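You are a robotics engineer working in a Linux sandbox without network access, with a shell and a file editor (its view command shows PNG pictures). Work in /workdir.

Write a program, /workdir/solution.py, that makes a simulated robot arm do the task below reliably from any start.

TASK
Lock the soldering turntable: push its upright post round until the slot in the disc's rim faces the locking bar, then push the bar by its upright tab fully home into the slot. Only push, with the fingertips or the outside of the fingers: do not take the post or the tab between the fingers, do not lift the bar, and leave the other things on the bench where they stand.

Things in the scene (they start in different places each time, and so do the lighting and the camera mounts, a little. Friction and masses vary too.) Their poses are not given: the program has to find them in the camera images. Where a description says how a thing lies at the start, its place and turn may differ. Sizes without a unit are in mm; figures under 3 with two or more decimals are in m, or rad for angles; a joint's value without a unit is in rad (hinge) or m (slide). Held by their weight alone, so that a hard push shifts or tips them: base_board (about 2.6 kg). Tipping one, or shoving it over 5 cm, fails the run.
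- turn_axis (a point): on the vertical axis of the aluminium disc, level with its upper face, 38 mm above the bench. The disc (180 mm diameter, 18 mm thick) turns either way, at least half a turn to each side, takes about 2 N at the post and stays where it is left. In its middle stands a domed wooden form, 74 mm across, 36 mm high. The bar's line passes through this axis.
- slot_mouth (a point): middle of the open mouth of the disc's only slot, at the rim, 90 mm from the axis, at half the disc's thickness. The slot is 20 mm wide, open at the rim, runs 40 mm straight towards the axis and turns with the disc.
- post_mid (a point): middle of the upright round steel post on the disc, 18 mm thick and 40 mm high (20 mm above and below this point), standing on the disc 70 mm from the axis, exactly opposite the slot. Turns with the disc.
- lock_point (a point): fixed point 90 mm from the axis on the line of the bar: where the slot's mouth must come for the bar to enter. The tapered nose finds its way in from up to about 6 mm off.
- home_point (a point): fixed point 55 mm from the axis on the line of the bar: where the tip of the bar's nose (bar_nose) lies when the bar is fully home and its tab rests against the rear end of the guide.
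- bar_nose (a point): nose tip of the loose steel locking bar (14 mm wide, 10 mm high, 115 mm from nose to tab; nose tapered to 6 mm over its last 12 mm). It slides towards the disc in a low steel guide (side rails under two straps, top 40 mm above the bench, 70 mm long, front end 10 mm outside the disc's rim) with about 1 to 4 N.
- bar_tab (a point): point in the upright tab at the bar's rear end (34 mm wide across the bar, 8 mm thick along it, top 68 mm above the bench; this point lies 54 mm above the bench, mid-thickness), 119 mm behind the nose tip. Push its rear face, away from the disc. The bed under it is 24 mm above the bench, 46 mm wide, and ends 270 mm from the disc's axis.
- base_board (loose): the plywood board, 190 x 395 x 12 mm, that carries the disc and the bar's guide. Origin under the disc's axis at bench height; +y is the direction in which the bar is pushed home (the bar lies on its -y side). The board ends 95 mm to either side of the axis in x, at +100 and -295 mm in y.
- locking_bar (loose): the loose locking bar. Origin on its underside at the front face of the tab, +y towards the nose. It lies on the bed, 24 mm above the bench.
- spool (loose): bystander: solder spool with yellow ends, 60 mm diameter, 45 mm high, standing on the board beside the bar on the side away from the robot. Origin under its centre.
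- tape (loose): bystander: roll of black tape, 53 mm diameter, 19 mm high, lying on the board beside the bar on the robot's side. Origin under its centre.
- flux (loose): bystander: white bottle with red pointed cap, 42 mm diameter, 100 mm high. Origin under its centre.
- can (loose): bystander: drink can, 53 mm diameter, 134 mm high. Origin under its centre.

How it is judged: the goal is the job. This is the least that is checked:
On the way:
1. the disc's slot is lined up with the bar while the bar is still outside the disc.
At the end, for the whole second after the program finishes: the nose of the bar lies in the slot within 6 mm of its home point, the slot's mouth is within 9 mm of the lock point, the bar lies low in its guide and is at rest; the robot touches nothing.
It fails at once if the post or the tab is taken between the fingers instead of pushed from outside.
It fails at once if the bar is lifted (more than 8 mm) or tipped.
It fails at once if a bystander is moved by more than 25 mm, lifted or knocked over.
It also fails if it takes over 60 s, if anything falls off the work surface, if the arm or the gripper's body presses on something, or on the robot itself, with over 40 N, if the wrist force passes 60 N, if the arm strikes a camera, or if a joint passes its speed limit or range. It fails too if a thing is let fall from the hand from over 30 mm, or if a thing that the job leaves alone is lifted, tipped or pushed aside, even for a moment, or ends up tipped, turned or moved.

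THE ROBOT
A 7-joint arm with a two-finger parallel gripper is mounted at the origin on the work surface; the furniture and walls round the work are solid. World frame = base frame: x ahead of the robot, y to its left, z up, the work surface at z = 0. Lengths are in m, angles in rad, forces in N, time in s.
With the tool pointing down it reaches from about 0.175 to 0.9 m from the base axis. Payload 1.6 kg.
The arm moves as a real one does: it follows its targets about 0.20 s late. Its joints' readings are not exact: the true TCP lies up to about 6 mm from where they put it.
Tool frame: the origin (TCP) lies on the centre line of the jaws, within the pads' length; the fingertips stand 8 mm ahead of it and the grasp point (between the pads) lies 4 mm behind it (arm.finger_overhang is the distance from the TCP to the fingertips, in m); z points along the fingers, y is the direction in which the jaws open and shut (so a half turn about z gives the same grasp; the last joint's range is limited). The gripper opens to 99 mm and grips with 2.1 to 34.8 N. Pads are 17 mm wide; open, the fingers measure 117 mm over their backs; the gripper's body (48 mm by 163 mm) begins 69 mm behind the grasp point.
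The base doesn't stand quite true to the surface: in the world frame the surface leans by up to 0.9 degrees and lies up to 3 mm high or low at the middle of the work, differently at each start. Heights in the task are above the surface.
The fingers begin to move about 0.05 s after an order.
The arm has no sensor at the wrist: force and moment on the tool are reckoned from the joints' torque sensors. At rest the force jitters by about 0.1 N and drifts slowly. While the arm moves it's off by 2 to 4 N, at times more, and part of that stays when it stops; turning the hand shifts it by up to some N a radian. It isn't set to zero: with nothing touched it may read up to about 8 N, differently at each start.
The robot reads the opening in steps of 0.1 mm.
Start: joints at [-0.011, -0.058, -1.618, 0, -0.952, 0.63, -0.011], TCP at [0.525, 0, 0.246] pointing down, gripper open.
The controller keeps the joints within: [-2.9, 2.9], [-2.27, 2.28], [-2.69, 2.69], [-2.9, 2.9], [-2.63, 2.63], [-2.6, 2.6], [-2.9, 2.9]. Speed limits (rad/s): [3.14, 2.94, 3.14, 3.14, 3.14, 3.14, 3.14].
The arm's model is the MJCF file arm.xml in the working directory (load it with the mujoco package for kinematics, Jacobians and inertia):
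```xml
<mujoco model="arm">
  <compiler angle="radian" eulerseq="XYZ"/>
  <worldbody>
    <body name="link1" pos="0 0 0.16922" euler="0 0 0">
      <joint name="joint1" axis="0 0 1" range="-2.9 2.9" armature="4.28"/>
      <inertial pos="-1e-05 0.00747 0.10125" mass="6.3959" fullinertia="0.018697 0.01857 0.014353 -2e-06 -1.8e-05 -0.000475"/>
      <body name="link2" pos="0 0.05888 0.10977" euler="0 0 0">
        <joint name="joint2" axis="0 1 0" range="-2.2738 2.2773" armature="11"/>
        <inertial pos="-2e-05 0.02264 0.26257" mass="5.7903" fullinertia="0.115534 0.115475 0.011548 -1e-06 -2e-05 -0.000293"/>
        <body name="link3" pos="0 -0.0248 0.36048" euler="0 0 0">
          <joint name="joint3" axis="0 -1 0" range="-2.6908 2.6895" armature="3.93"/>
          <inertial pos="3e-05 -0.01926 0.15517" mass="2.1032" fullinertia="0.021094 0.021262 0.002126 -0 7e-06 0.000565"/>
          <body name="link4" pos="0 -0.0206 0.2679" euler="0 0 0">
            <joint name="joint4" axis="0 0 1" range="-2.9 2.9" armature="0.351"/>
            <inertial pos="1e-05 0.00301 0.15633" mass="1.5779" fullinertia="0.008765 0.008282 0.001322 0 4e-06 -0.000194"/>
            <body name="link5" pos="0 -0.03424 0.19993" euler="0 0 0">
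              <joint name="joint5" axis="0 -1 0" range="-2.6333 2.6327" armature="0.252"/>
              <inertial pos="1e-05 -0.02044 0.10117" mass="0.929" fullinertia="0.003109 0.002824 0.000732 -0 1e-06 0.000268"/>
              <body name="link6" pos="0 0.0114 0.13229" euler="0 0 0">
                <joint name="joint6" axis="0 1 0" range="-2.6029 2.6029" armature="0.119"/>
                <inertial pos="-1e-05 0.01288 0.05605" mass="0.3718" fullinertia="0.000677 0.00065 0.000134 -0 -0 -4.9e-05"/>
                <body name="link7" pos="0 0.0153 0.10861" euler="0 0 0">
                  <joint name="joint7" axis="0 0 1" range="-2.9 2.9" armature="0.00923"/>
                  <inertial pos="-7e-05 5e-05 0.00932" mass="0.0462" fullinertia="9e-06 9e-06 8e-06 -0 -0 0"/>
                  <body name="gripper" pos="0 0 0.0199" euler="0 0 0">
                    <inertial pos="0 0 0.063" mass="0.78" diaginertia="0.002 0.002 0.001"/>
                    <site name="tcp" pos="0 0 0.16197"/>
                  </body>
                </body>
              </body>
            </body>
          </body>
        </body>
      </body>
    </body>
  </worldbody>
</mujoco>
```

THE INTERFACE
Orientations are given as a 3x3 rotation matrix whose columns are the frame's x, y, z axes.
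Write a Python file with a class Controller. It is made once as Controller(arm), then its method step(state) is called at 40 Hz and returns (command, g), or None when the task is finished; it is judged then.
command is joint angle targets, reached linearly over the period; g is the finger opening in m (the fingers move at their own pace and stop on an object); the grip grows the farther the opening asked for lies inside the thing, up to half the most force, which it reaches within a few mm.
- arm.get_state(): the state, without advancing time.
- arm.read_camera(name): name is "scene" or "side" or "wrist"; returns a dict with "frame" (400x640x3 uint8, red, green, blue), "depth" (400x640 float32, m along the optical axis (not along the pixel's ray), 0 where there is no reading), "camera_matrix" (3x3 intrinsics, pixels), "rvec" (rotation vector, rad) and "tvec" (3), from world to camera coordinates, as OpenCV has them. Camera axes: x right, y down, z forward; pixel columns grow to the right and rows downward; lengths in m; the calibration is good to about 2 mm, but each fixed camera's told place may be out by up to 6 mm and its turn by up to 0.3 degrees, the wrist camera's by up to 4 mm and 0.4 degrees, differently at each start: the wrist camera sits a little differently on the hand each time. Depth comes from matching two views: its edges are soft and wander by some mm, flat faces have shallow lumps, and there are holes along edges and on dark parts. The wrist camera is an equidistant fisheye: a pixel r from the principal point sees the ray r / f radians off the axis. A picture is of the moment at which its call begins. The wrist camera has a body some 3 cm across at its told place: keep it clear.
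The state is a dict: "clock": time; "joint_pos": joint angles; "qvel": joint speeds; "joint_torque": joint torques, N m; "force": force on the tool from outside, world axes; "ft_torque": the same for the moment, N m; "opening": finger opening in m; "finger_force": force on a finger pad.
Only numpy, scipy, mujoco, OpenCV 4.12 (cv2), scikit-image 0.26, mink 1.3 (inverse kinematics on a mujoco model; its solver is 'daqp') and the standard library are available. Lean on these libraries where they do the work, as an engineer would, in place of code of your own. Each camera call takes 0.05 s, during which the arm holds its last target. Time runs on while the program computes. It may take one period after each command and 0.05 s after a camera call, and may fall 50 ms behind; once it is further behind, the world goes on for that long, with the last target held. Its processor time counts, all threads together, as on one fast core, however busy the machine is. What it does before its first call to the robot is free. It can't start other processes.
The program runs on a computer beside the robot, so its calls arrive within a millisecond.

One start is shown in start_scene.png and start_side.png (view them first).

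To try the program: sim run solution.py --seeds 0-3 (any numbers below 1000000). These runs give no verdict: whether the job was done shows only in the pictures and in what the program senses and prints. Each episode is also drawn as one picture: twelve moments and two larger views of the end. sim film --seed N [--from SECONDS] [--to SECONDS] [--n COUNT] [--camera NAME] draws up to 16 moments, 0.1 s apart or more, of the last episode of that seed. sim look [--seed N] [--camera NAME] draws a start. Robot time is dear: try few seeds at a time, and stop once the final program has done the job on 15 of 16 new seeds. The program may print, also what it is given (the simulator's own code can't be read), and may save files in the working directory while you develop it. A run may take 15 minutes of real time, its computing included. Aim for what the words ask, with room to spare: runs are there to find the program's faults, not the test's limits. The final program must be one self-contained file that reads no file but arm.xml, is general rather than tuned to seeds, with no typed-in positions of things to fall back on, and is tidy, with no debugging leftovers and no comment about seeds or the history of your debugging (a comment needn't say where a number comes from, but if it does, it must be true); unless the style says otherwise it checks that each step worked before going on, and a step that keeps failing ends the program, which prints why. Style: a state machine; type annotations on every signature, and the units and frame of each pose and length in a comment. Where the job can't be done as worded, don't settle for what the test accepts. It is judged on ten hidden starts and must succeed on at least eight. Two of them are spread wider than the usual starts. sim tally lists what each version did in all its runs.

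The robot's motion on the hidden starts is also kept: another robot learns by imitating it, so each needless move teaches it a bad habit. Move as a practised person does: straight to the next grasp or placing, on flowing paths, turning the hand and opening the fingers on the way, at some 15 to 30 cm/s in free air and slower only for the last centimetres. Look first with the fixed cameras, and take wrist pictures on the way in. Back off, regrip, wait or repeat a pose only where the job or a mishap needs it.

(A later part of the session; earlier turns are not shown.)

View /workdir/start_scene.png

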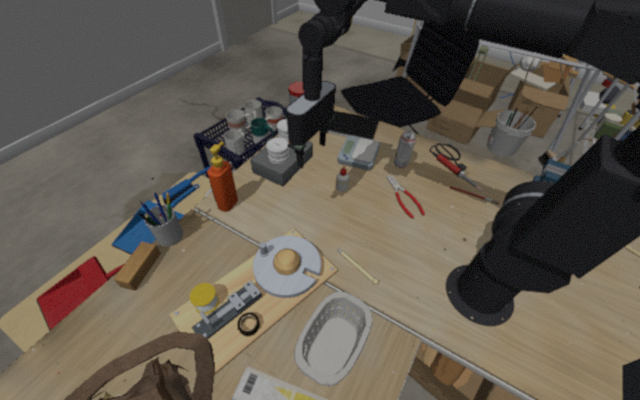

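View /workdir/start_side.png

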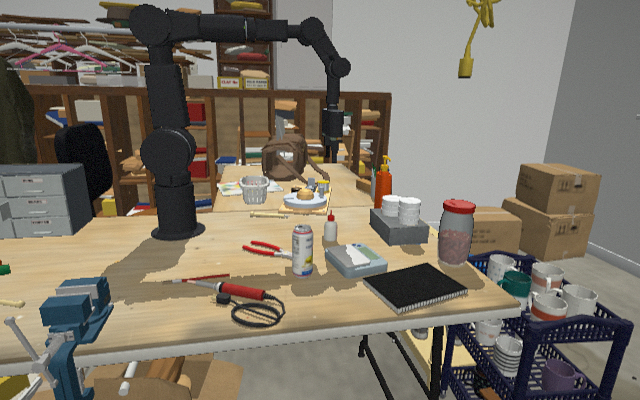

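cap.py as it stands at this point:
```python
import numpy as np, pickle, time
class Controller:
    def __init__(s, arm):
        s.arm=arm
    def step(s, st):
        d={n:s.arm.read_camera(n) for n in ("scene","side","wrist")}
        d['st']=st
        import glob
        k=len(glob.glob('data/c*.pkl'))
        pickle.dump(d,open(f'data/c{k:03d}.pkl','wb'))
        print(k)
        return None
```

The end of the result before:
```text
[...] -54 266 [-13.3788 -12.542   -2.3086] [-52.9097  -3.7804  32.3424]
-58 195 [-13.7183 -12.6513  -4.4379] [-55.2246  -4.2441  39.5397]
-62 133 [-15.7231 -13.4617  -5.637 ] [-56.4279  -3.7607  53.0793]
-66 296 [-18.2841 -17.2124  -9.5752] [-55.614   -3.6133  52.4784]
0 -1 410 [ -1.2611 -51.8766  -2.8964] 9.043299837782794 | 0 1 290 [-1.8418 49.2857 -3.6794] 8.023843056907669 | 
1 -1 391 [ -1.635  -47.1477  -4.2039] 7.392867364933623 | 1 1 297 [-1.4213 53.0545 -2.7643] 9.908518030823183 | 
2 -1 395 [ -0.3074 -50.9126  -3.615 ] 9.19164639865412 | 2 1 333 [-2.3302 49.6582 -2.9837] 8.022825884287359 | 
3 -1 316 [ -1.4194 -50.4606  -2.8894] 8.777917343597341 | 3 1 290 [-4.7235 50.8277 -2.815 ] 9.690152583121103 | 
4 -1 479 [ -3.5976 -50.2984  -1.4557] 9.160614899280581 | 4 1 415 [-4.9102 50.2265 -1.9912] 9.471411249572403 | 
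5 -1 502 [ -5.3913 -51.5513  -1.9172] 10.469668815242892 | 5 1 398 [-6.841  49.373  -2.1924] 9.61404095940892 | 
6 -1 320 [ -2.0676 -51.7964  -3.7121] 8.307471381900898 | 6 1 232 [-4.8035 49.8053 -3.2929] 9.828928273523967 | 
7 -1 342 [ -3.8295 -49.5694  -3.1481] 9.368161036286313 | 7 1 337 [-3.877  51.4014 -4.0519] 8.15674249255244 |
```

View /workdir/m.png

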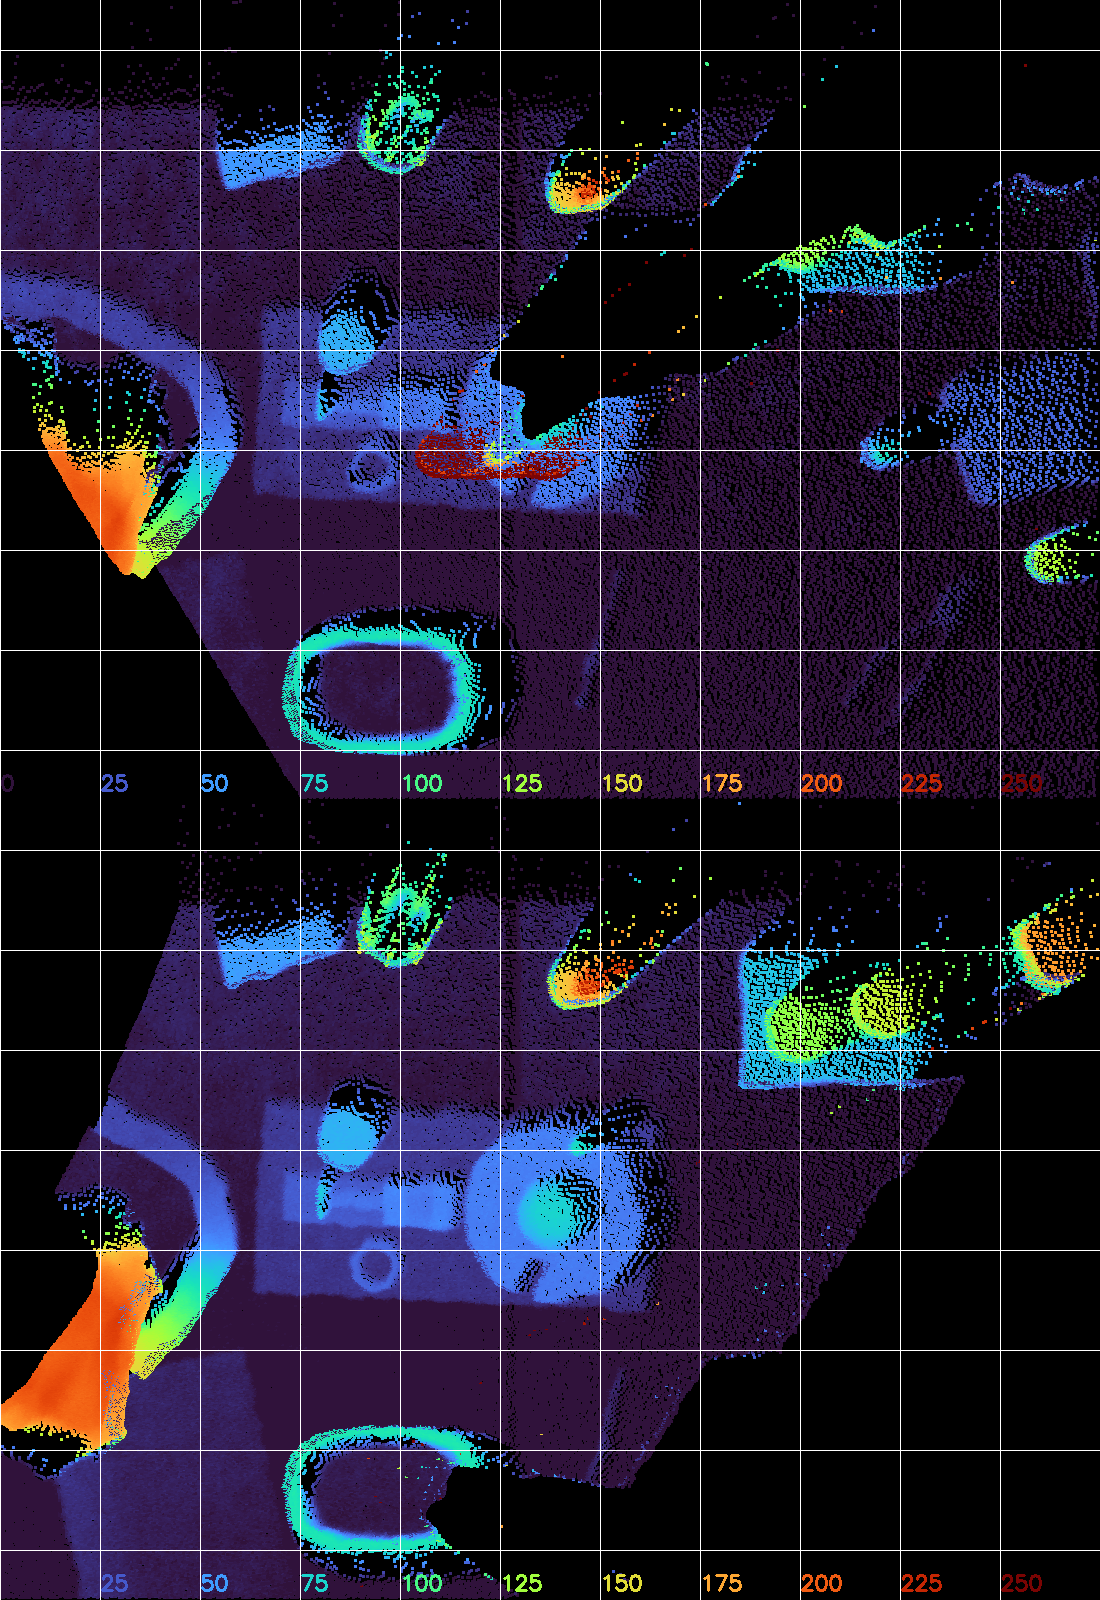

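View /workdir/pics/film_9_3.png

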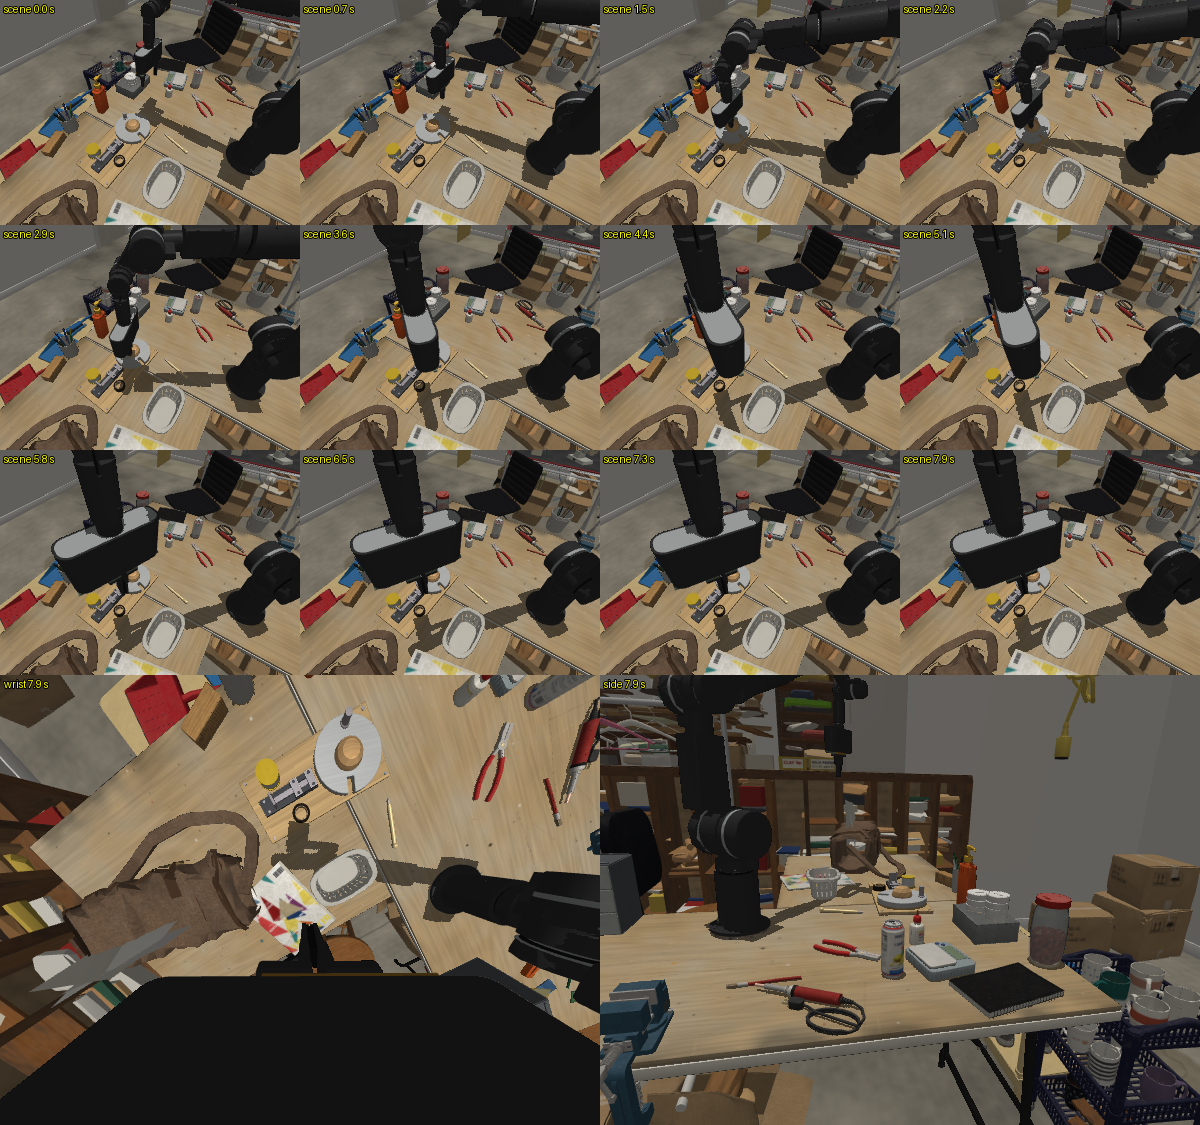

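```bash
cd /workdir; cat > p1.py <<'E'
"""Lock the soldering turntable: push the post round, then push the bar home.

Units are m, rad, s and N throughout.  Frames:
  world  the robot's base frame.
  board  origin on the bench under the disc's axis, z up from the bench, +y the way the bar goes home.
  tool   origin at the TCP, z along the fingers, y across the jaws; the wrist camera sits towards -x.
A heading is an angle about world z from world +x.  The post's angle is taken about board z from
board +y, so the slot faces the bar at angle 0.
"""
from __future__ import annotations

from dataclasses import dataclass, replace
from enum import Enum, auto
from typing import Any, Callable

import cv2
import mink
import mujoco
import numpy as np
from scipy.interpolate import BSpline
from scipy.optimize import least_squares
from scipy.spatial.transform import Rotation

cv2.setNumThreads(1)

Array = np.ndarray

# The fixture (m, board frame; heights are above the bench).
BOARD_HALF_WIDTH, BOARD_FRONT, BOARD_REAR, BOARD_TOP = 0.095, 0.100, -0.295, 0.012
DISC_RADIUS, DISC_TOP = 0.090, 0.038
DOME_RADIUS, DOME_TOP = 0.037, 0.074
POST_ORBIT, POST_RADIUS, POST_TOP = 0.070, 0.009, 0.078
SLOT_INNER = 0.050
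BED_HALF_WIDTH, BED_REAR, BED_TOP = 0.023, -0.270, 0.024
GUIDE_FRONT, GUIDE_REAR, GUIDE_TOP = -0.100, -0.170, 0.040
TAB_HALF_WIDTH, TAB_HALF_THICKNESS, TAB_TOP = 0.017, 0.004, 0.068
TAB_HOME = -0.174  # y of the tab's middle with the bar fully home
NOSE_AHEAD = 0.119  # from the tab's middle to the nose's tip


def wrap(angle: float) -> float:
    """The same angle within -pi..pi (rad)."""
    return (angle + np.pi) % (2 * np.pi) - np.pi


def on_orbit(angle: float | Array, radius: float = POST_ORBIT) -> Array:
    """Board xy (m) of the point of the disc that is `radius` (m) out at the post angle `angle` (rad)."""
    return radius * np.stack([-np.sin(angle), np.cos(angle)], axis=-1)


# ---------------------------------------------------------------------------------- perception


@dataclass(frozen=True)
class Board:
    """The board frame."""

    origin: Array  # m, world
    turn: Rotation  # board axes to world axes

    @property
    def heading(self) -> float:
        """Heading (rad, world) in which the bar goes home."""
        axis = self.turn.as_matrix()[:, 1]
        return float(np.arctan2(axis[1], axis[0]))

    def to_world(self, points: Array) -> Array:
        """Points from the board frame to the world frame (m)."""
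        return self.origin + self.turn.apply(points)

    def from_world(self, points: Array) -> Array:
        """Points from the world frame to the board frame (m)."""
        return self.turn.apply(points - self.origin, inverse=True)

    def moved(self, shift: Array, rotvec: Array) -> Board:
        """This frame shifted (m) and turned (rad), both given in its own axes."""
        return Board(self.to_world(shift), self.turn * Rotation.from_rotvec(rotvec))

    def towards(self, other: Board, share: float) -> Board:
        """The frame that lies `share` (0..1) of the way to `other`."""
        return self.moved(share * self.from_world(other.origin), share * (self.turn.inv() * other.turn).as_rotvec())


@dataclass(frozen=True)
class Cloud:
    """One depth picture as points."""

    points: Array  # n x 3, m, world
    eye: Array  # the camera's place, m, world


class DepthCamera:
    """Turns a camera's depth pictures into clouds."""

    def __init__(self, arm: Any, name: str) -> None:
        self.arm, self.name = arm, name
        self.rays: Array | None = None  # per pixel, camera frame, scaled to unit depth

    def read(self) -> Cloud:
        picture = self.arm.read_camera(self.name)
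        depth = picture["depth"]
        if self.rays is None:
            self.rays = self.pixel_rays(picture["camera_matrix"], depth.shape)
        turn = cv2.Rodrigues(np.asarray(picture["rvec"], float))[0].T
        eye = -turn @ np.ravel(picture["tvec"])
        points = cv2.transform(self.rays * depth[..., None], np.column_stack([turn, eye]))
        return Cloud(points[(depth > 0) & (points[..., 2] < 0.23) & (points[..., 2] > -0.03)], eye)

    def pixel_rays(self, intrinsics: Array, shape: tuple[int, ...]) -> Array:
        rows, cols = np.indices(shape, dtype=np.float32)
        x, y = (cols - intrinsics[0, 2]) / intrinsics[0, 0], (rows - intrinsics[1, 2]) / intrinsics[1, 1]
        if self.name == "wrist":  # equidistant fisheye
            off_axis = np.maximum(np.hypot(x, y), 1e-6)
            stretch = np.tan(off_axis) / off_axis
            x, y = x * stretch, y * stretch
        return np.dstack([x, y, np.ones_like(x)]).astype(np.float32)


def fixture_height(x: Array, y: Array) -> Array:
    """Height (m) of the fixture's unchanging shape over board x, y (m)."""
    radius = np.hypot(x, y)
    in_line = np.abs(x) < BED_HALF_WIDTH
    return np.select(
        [radius < DOME_RADIUS,
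         radius < DISC_RADIUS,
         in_line & (y > GUIDE_REAR) & (y < GUIDE_FRONT),
         in_line & (y > BED_REAR) & (y < GUIDE_FRONT),
         (np.abs(x) < BOARD_HALF_WIDTH) & (y > BOARD_REAR) & (y < BOARD_FRONT)],
        [DOME_TOP, DISC_TOP, GUIDE_TOP, BED_TOP, BOARD_TOP], 0.0)


def levelled(frame: Board, xy: Array, excess: Array, gates: tuple[float, ...]) -> Board:
    """Raises and tilts `frame` onto points at `xy` that lie `excess` too high in it (m, its own axes)."""
    design = np.column_stack([np.ones(len(xy)), xy])
    plane = np.zeros(3)
    for gate in gates:
        near = np.abs(excess - design @ plane) < gate
        plane = np.linalg.lstsq(design[near], excess[near], rcond=None)[0]
    return frame.moved(np.array([0.0, 0.0, plane[0]]), np.array([plane[2], -plane[1], 0.0]))


def find_fixture(cloud: Cloud) -> tuple[Board, float] | None:
    """Searches the arm's whole reach.  Gives a rough board frame and post angle (rad), or None."""
    cell, half_span = 0.004, 0.95  # of the height map, m
    points = cloud.points[np.abs(cloud.points[:, :2]).max(axis=1) < half_span - 0.02]
    bench = levelled(Board(np.zeros(3), Rotation.identity()), points[::7, :2], points[::7, 2], (0.02, 0.008, 0.004))
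    points = bench.from_world(points)

    size = round(2 * half_span / cell)
    index = np.ravel_multi_index(((points[:, :2].T + half_span) / cell).astype(int), (size, size), mode="clip")
    count, total = (cv2.GaussianBlur(np.bincount(index, weights, size * size).reshape(size, size), (3, 3), 0.6)
                    for weights in (np.ones(len(points)), points[:, 2]))
    height = np.where(count > 0.05, total / np.maximum(count, 0.05), np.nan)

    def height_at(xy: Array) -> Array:
        cells = np.clip(((xy + half_span) / cell).astype(int), 0, size - 1)
        return height[cells[..., 0], cells[..., 1]]

    # The disc: a flat ring with a dome inside it and a drop all round it.
    radius = cell * np.hypot(*np.mgrid[-28:29, -28:29])
    score = np.zeros((size, size), np.float32)
    for inner, outer, low, high, weight in ((0.042, DISC_RADIUS, DISC_TOP - 0.009, DISC_TOP + 0.009, 0.5),
                                            (0.0, 0.028, DOME_TOP - 0.022, DOME_TOP + 0.009, 0.2),
                                            (DISC_RADIUS, 0.110, -0.01, BED_TOP, 0.3)):
        ring = ((radius >= inner) & (radius < outer)).astype(np.float32)
        score += weight * cv2.filter2D(((height > low) & (height < high)).astype(np.float32), -1, ring / ring.sum())
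    if score.max() < 0.5:
        return None
    centre = (np.array(np.unravel_index(score.argmax(), score.shape)) + 0.5) * cell - half_span

    # The board's turn: where the height map best matches the part behind the disc.
    angles = np.radians(np.arange(360.0))
    x, y = (grid.ravel() for grid in np.mgrid[-0.116:0.12:0.008, -0.31:-0.1:0.012])
    cos, sin = np.cos(angles)[:, None], np.sin(angles)[:, None]
    seen = height_at(centre + np.stack([cos * x - sin * y, sin * x + cos * y], axis=-1))
    match = np.nan_to_num(np.maximum(0.0, 1 - np.abs(seen - fixture_height(x, y)) / 0.012)).mean(axis=1)
    if match.max() < 0.35:
        return None
    yaw = angles[match.argmax()]

    # The post: high on one side of the axis, with the slot low on the other.
    patch = np.mgrid[-0.006:0.007:0.003, -0.006:0.007:0.003].reshape(2, -1).T
    post, slot = (np.nan_to_num(height_at(centre + side * on_orbit(angles)[:, None] + patch) - DISC_TOP).mean(axis=1)
                  for side in (1, -1))
    if (post - slot).max() < 0.012:
        return None
    return bench.moved(np.append(centre, 0.0), np.array([0.0, 0.0, yaw])), wrap(angles[(post - slot).argmax()] - yaw)


def edge_points(points: Array, eye: Array, outward: Array, top: float) -> Array:
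    """Board xy (m) of an edge at height `top`, from points just below it; `outward` is the edge's normal.

    Points on a wall that faces the camera are right as they are.  Where the wall is hidden they
    are blur strung along the ray, so they are moved back up the ray to the height of the edge.
    """
    rays = points - eye
    hidden = np.sum(rays[:, :2] * outward, axis=1) > 0
    return points[:, :2] + rays[:, :2] * np.where(hidden, (top - points[:, 2]) / rays[:, 2], 0.0)[:, None]


def fit_board(cloud: Cloud, board: Board) -> Board | None:
    """Refines `board` on the flat faces, the disc's rim and the board's long edges; None if too little is seen."""
    sample = board.from_world(cloud.points[::19])
    sample = sample[(np.abs(sample[:, 0]) < 0.14) & (sample[:, 1] > -0.32) & (sample[:, 1] < 0.14)]
    if len(sample) < 300:
        return None
    board = levelled(board, sample[:, :2], sample[:, 2] - fixture_height(sample[:, 0], sample[:, 1]),
                     (0.010, 0.005, 0.0025, 0.002))
    points, eye = board.from_world(cloud.points), board.from_world(cloud.eye)
    rim = points[np.abs(points[:, 2] - (DISC_TOP - 0.007)) < 0.004]
    rim = rim[np.abs(np.hypot(rim[:, 0], rim[:, 1]) - DISC_RADIUS) < 0.02]
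    rim = rim[(np.abs(rim[:, 0]) > BED_HALF_WIDTH + 0.012) | (rim[:, 1] > 0)]  # clear of the guide
    rim = edge_points(rim, eye, rim[:, :2], DISC_TOP)
    side = points[np.abs(points[:, 2] - BOARD_TOP / 2) < 0.0025]
    side = side[(np.abs(np.abs(side[:, 0]) - BOARD_HALF_WIDTH) < 0.02) & (side[:, 1] > BOARD_REAR + 0.02)
                & (side[:, 1] < BOARD_FRONT - 0.02) & (np.abs(side[:, 1]) > 0.06)]  # clear of the disc
    side = edge_points(side, eye, side[:, :2] * [1, 0], BOARD_TOP)
    if len(rim) < 60:
        return None

    def misfit(guess: Array) -> Array:
        """Distances (m) for a shift x, y (m), a turn (rad) and the amounts (m) by which blur widens the shapes."""
        x, y, yaw, rim_blur, side_blur = guess
        return np.concatenate([
            np.hypot(rim[:, 0] - x, rim[:, 1] - y) - DISC_RADIUS - rim_blur,
            np.abs(side[:, 0] - x + yaw * (side[:, 1] - y)) - BOARD_HALF_WIDTH - side_blur,
            [0.05 * yaw, 2 * rim_blur, 2 * side_blur]])

    guess = np.zeros(5)
    for scale in (0.004, 0.001):
        guess = least_squares(misfit, guess, loss="cauchy", f_scale=scale, x_scale=[1, 1, 5, 1, 1], ftol=1e-4).x
    on_rim = rim[np.abs(misfit(guess)[:len(rim)]) < 0.002] - guess[:2]
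    sectors = np.histogram(np.arctan2(on_rim[:, 1], on_rim[:, 0]), 24, (-np.pi, np.pi))[0]
    if np.count_nonzero(sectors >= 3) < 8:
        return None
    return board.moved(np.append(guess[:2], 0.0), np.array([0.0, 0.0, guess[2]]))


def find_post(points: Array, near: float) -> float | None:
    """The post's angle (rad) from the top face found around angle `near` in `points` (m, board), or None."""
    top = points[np.abs(points[:, 2] - POST_TOP) < 0.004, :2]
    top = top[np.abs(np.hypot(top[:, 0], top[:, 1]) - POST_ORBIT) < POST_RADIUS + 0.004]
    places = on_orbit(near + np.linspace(-0.4, 0.4, 41))
    counts = (np.linalg.norm(top - places[:, None], axis=2) < POST_RADIUS).sum(axis=1)
    if counts.max() < 30:
        return None
    centre = places[counts.argmax()]
    for _ in range(5):
        centre = top[np.linalg.norm(top - centre, axis=1) < POST_RADIUS + 0.002].mean(axis=0)
    return float(np.arctan2(-centre[0], centre[1]))


def find_tab(points: Array) -> float | None:
    """Board y (m) of the tab's middle from its top in `points` (m, board), or None."""
    top = points[np.abs(points[:, 2] - (TAB_TOP - 0.001)) < 0.005]
    top = top[(np.abs(top[:, 0]) < TAB_HALF_WIDTH) & (top[:, 1] > BED_REAR) & (top[:, 1] < GUIDE_REAR + 0.01)]
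    return float(np.median(top[:, 1])) if len(top) >= 15 else None
E
cat > t.py <<'E'
import pickle,time,glob
from p1 import *
np.set_printoptions(precision=4,suppress=True,linewidth=150)
class A:
    def __init__(s,d):s.d=d
    def read_camera(s,n):return s.d[n]
def proj(c,W):
    R=cv2.Rodrigues(np.array(c['rvec']))[0];P=W@R.T+c['tvec'];K=c['camera_matrix']
    r=np.hypot(P[:,0],P[:,1]);th=np.arctan2(r,P[:,2])
    return P[:,:2]*(th/r)[:,None]*K[0,0]+K[:2,2]
def overlay(c,b,post,tab,S=3,half=(200,110),cen=(0,-.08,.03)):
    im=cv2.resize(np.ascontiguousarray(c['frame'][...,::-1]),None,fx=S,fy=S,interpolation=cv2.INTER_CUBIC)
    a=np.linspace(0,2*np.pi,60)
    def dr(xy,z,col=(0,0,255)):
        for p in proj(c,b.to_world(np.c_[xy,np.full(len(xy),z)])):cv2.circle(im,tuple((((p+.5)*S-.5)*8).astype(int).tolist()),8,col,-1,cv2.LINE_AA,3)
    def seg(*P):return np.vstack([np.linspace(P[i],P[i+1],8) for i in range(len(P)-1)])
    dr(on_orbit(a,.09),.038)
    dr(seg((-.095,.1),(.095,.1),(.095,-.1),(.095,-.295),(-.095,-.295),(-.095,-.1),(-.095,.1)),.012)
    dr(seg((-.007,-.1),(-.007,-.2)),.034,(0,255,0));dr(seg((.007,-.1),(.007,-.2)),.034,(0,255,0))
    if post is not None:
        dr(on_orbit(post)+on_orbit(a[::5],.009),.078)
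        Rm=np.array([[np.cos(post),-np.sin(post)],[np.sin(post),np.cos(post)]])
        dr(seg((-.01,-.09),(-.01,-.05),(.01,-.05),(.01,-.09))@Rm.T,.038)
    if tab is not None:dr(seg((-.017,tab-.004),(.017,tab-.004),(.017,tab+.004),(-.017,tab+.004),(-.017,tab-.004)),.068,(0,255,255))
    p=proj(c,b.to_world(np.array([cen])))[0]*S
    return cv2.getRectSubPix(im,(half[0]*2*S,half[1]*2*S),tuple(map(float,p)))
if __name__=='__main__':
  ims=[]
  for f in sorted(glob.glob('data/c*.pkl')):
    d=pickle.load(open(f,'rb'));t0=time.process_time()
    b,p=find_fixture(DepthCamera(A(d),'scene').read());t1=time.process_time()
    c=DepthCamera(A(d),'wrist').read();b2=fit_board(c,b);P=b2.from_world(c.points);p2=find_post(P,p);tab=find_tab(P);t2=time.process_time()
    b3=fit_board(c,b2)
    print(b.origin,round(np.degrees(b.heading),1),round(np.degrees(p),1),'|',b2.origin,round(np.degrees(b2.heading),2),p2 and round(np.degrees(p2),1),tab,b3.origin-b2.origin,round(np.degrees(b3.heading),2),round(t1-t0,3),round(t2-t1,3))
    ims.append(overlay(d['wrist'],b2,p2,tab,half=(160,90)))
  cv2.imwrite('m.png',np.vstack([np.hstack(ims[i:i+2]) for i in range(0,8,2)]))
E
python t.py
```

View /workdir/m.png

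```text
[ 0.484  -0.048   0.0033] -110.0 -96.0 | [ 0.4912 -0.0509  0.0056] -108.98 -97.7 -0.22684805427067803 [ 0.     -0.0001 -0.    ] -108.98 0.124 0.106
[ 0.528  0.104 -0.007] -83.0 2.0 | [0.5226 0.1056 0.0009] -81.58 None -0.21937605560284162 [ 0.0006 -0.0013  0.0038] -82.33 0.182 0.102
[ 0.536   0.032  -0.0045] -107.0 -152.0 | [0.538  0.0228 0.0025] -107.13 -154.2 -0.23642060149585156 [ 0.  0. -0.] -107.12 0.164 0.076
[ 0.5359  0.144  -0.0007] -93.0 74.0 | [0.5347 0.1447 0.0018] -92.87 71.9 -0.23206208916642063 [0. 0. 0.] -92.86 0.154 0.077
[0.5    0.004  0.0061] -107.0 -152.0 | [0.5051 0.0016 0.003 ] -106.95 -152.8 -0.22100552468038764 [ 0. -0. -0.] -106.96 0.16 0.077
[0.536  0.04   0.0063] -101.0 61.0 | [ 0.5377  0.0331 -0.0017] -101.52 62.1 -0.23282369995209742 [-0. -0. -0.] -101.52 0.154 0.077
[0.512  0.064  0.0052] -99.0 -48.0 | [0.5081 0.0592 0.0089] -98.85 -50.6 -0.22380179565335562 [ 0.  0. -0.] -98.84 0.199 0.116
[ 0.556   0.108  -0.0062] -102.0 -3.0 | [0.5534 0.1114 0.0026] -102.62 None -0.2417142026937049 [-0.0001 -0.0011  0.0036] -102.89 0.201 0.119
```

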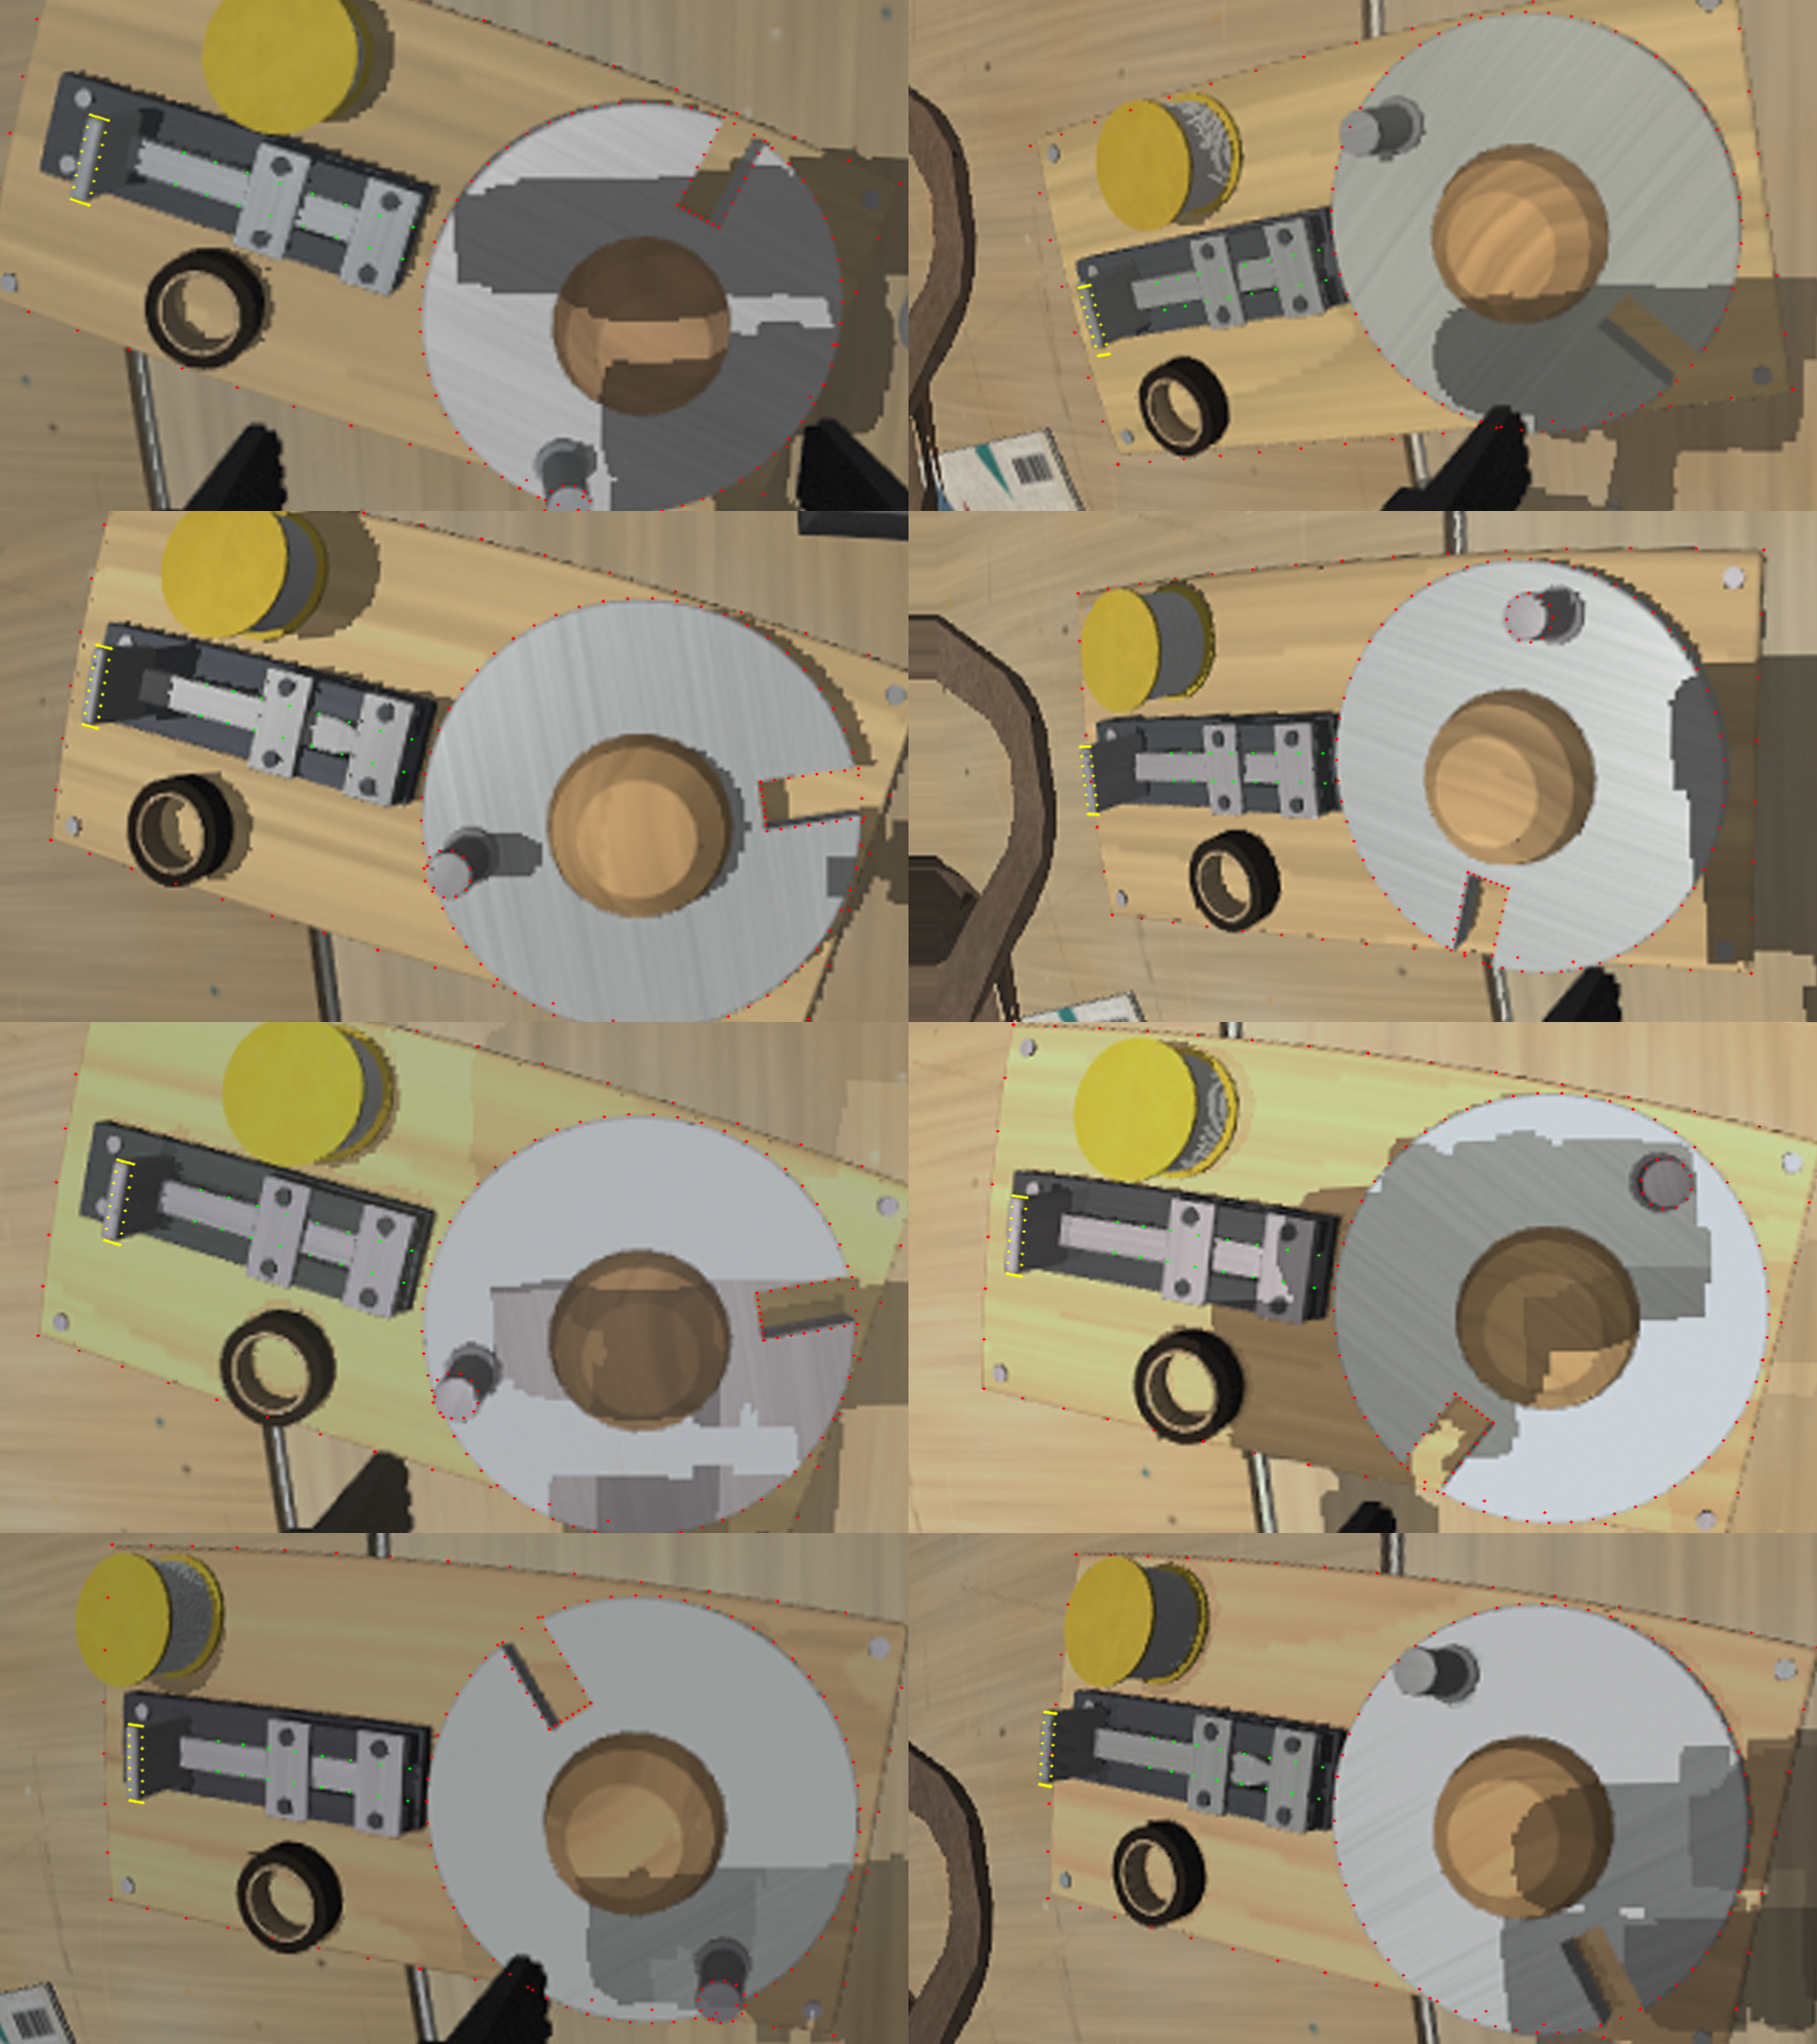

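```bash
cd /workdir; python - <<'E'
s=open('p1.py').read()
s=s.replace('''        return self.turn.apply(points - self.origin, inverse=True)
''','''        axes = self.turn.as_matrix().T
        transform = np.column_stack([axes, -axes @ self.origin])
        return cv2.transform(points.reshape(-1, 1, 3), transform).reshape(points.shape)
''')
s=s.replace('''    plane = np.zeros(3)
''','''    plane = np.array([np.median(excess), 0.0, 0.0])
''')
s=s.replace('''    points = bench.from_world(points)

''','''    points = bench.from_world(points)
    points = points[points[:, 2] < POST_TOP + 0.01]

''')
s=s.replace('''    post, slot = (np.nan_to_num(height_at(centre + side * on_orbit(angles)[:, None] + patch) - DISC_TOP).mean(axis=1)
                  for side in (1, -1))
    if (post - slot).max() < 0.012:
        return None
    return bench.moved(np.append(centre, 0.0), np.array([0.0, 0.0, yaw])), wrap(angles[(post - slot).argmax()] - yaw)
''','''    rise = [np.nan_to_num(side * (height_at(centre + side * on_orbit(angles)[:, None] + patch) - DISC_TOP))
            for side in (1, -1)]
    match = np.clip(rise[0], 0.0, 0.02).mean(axis=1) + 2 * np.clip(rise[1], 0.0, 0.01).mean(axis=1)
    if match.max() < 0.012:
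        return None
    return bench.moved(np.append(centre, 0.0), np.array([0.0, 0.0, yaw])), wrap(angles[match.argmax()] - yaw)
''')
s=s.replace('''        points = cv2.transform(self.rays * depth[..., None], np.column_stack([turn, eye]))
        return Cloud(points[(depth > 0) & (points[..., 2] < 0.23) & (points[..., 2] > -0.03)], eye)
''','''        points = cv2.transform(cv2.multiply(self.rays, cv2.merge([depth] * 3)), np.column_stack([turn, eye]))
        keep = (depth > 0) & (points[..., 2] > -0.03) & (points[..., 2] < 0.23)  # the bench and what stands on it
        return Cloud(points.reshape(-1, 3).compress(keep.ravel(), axis=0), eye)
''')
s=s.replace('''def find_fixture(''','''def at_height(points: Array, height: float, within: float) -> Array:
    """Those of `points` whose z is `within` of `height` (m)."""
    return points.compress(np.abs(points[:, 2] - height) < within, axis=0)


def find_fixture(''')
s=s.replace("points[np.abs(points[:, 2] - (DISC_TOP - 0.007)) < 0.004]","at_height(points, DISC_TOP - 0.007, 0.004)")
s=s.replace("points[np.abs(points[:, 2] - BOARD_TOP / 2) < 0.0025]","at_height(points, BOARD_TOP / 2, 0.0025)")
s=s.replace("points[np.abs(points[:, 2] - POST_TOP) < 0.004, :2]","at_height(points, POST_TOP, 0.004)[:, :2]")
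s=s.replace("points[np.abs(points[:, 2] - (TAB_TOP - 0.001)) < 0.005]","at_height(points, TAB_TOP - 0.001, 0.005)")
s=s.replace("cloud.points[::19]","cloud.points[::29]")
open('p1.py','w').write(s)
E
python t.py; OPENBLAS_NUM_THREADS=1 python t.py | awk '{print $(NF-1),$NF}'
```

```text
[ 0.484  -0.048   0.0034] -110.0 -96.0 | [ 0.4912 -0.0509  0.0056] -108.99 -97.7 -0.22684945166110992 [ 0.     -0.0001 -0.    ] -108.98 0.058 0.017
[ 0.528  0.104 -0.007] -83.0 131.0 | [0.5232 0.1042 0.0047] -82.33 129.2 -0.2197447121143341 [-0.  0.  0.] -82.33 0.046 0.017
[ 0.536   0.032  -0.0045] -107.0 -152.0 | [0.538  0.0228 0.0025] -107.14 -154.2 -0.23641344904899597 [ 0.  0. -0.] -107.13 0.046 0.016
[ 0.5359  0.144  -0.0007] -93.0 72.0 | [0.5347 0.1447 0.0018] -92.87 71.9 -0.23205702006816864 [0. 0. 0.] -92.86 0.045 0.014
[0.5    0.004  0.0063] -107.0 -152.0 | [0.5051 0.0016 0.003 ] -106.95 -152.9 -0.22101350128650665 [ 0. -0. -0.] -106.95 0.045 0.018
[0.536  0.04   0.0064] -101.0 64.0 | [ 0.5377  0.0331 -0.0018] -101.51 62.1 -0.2328524887561798 [-0. -0. -0.] -101.52 0.044 0.016
[0.512  0.064  0.0052] -99.0 -49.0 | [0.5081 0.0592 0.0089] -98.87 -50.7 -0.2238212674856186 [ 0.  0. -0.] -98.86 0.046 0.017
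[ 0.556   0.108  -0.0062] -102.0 124.0 | [0.5533 0.1103 0.0062] -102.9 126.5 -0.24180485308170319 [-0.  0.  0.] -102.9 0.044 0.015
0.062 0.018
0.046 0.016
0.047 0.014
0.042 0.013
0.045 0.017
0.042 0.013
0.045 0.016
0.044 0.016
```

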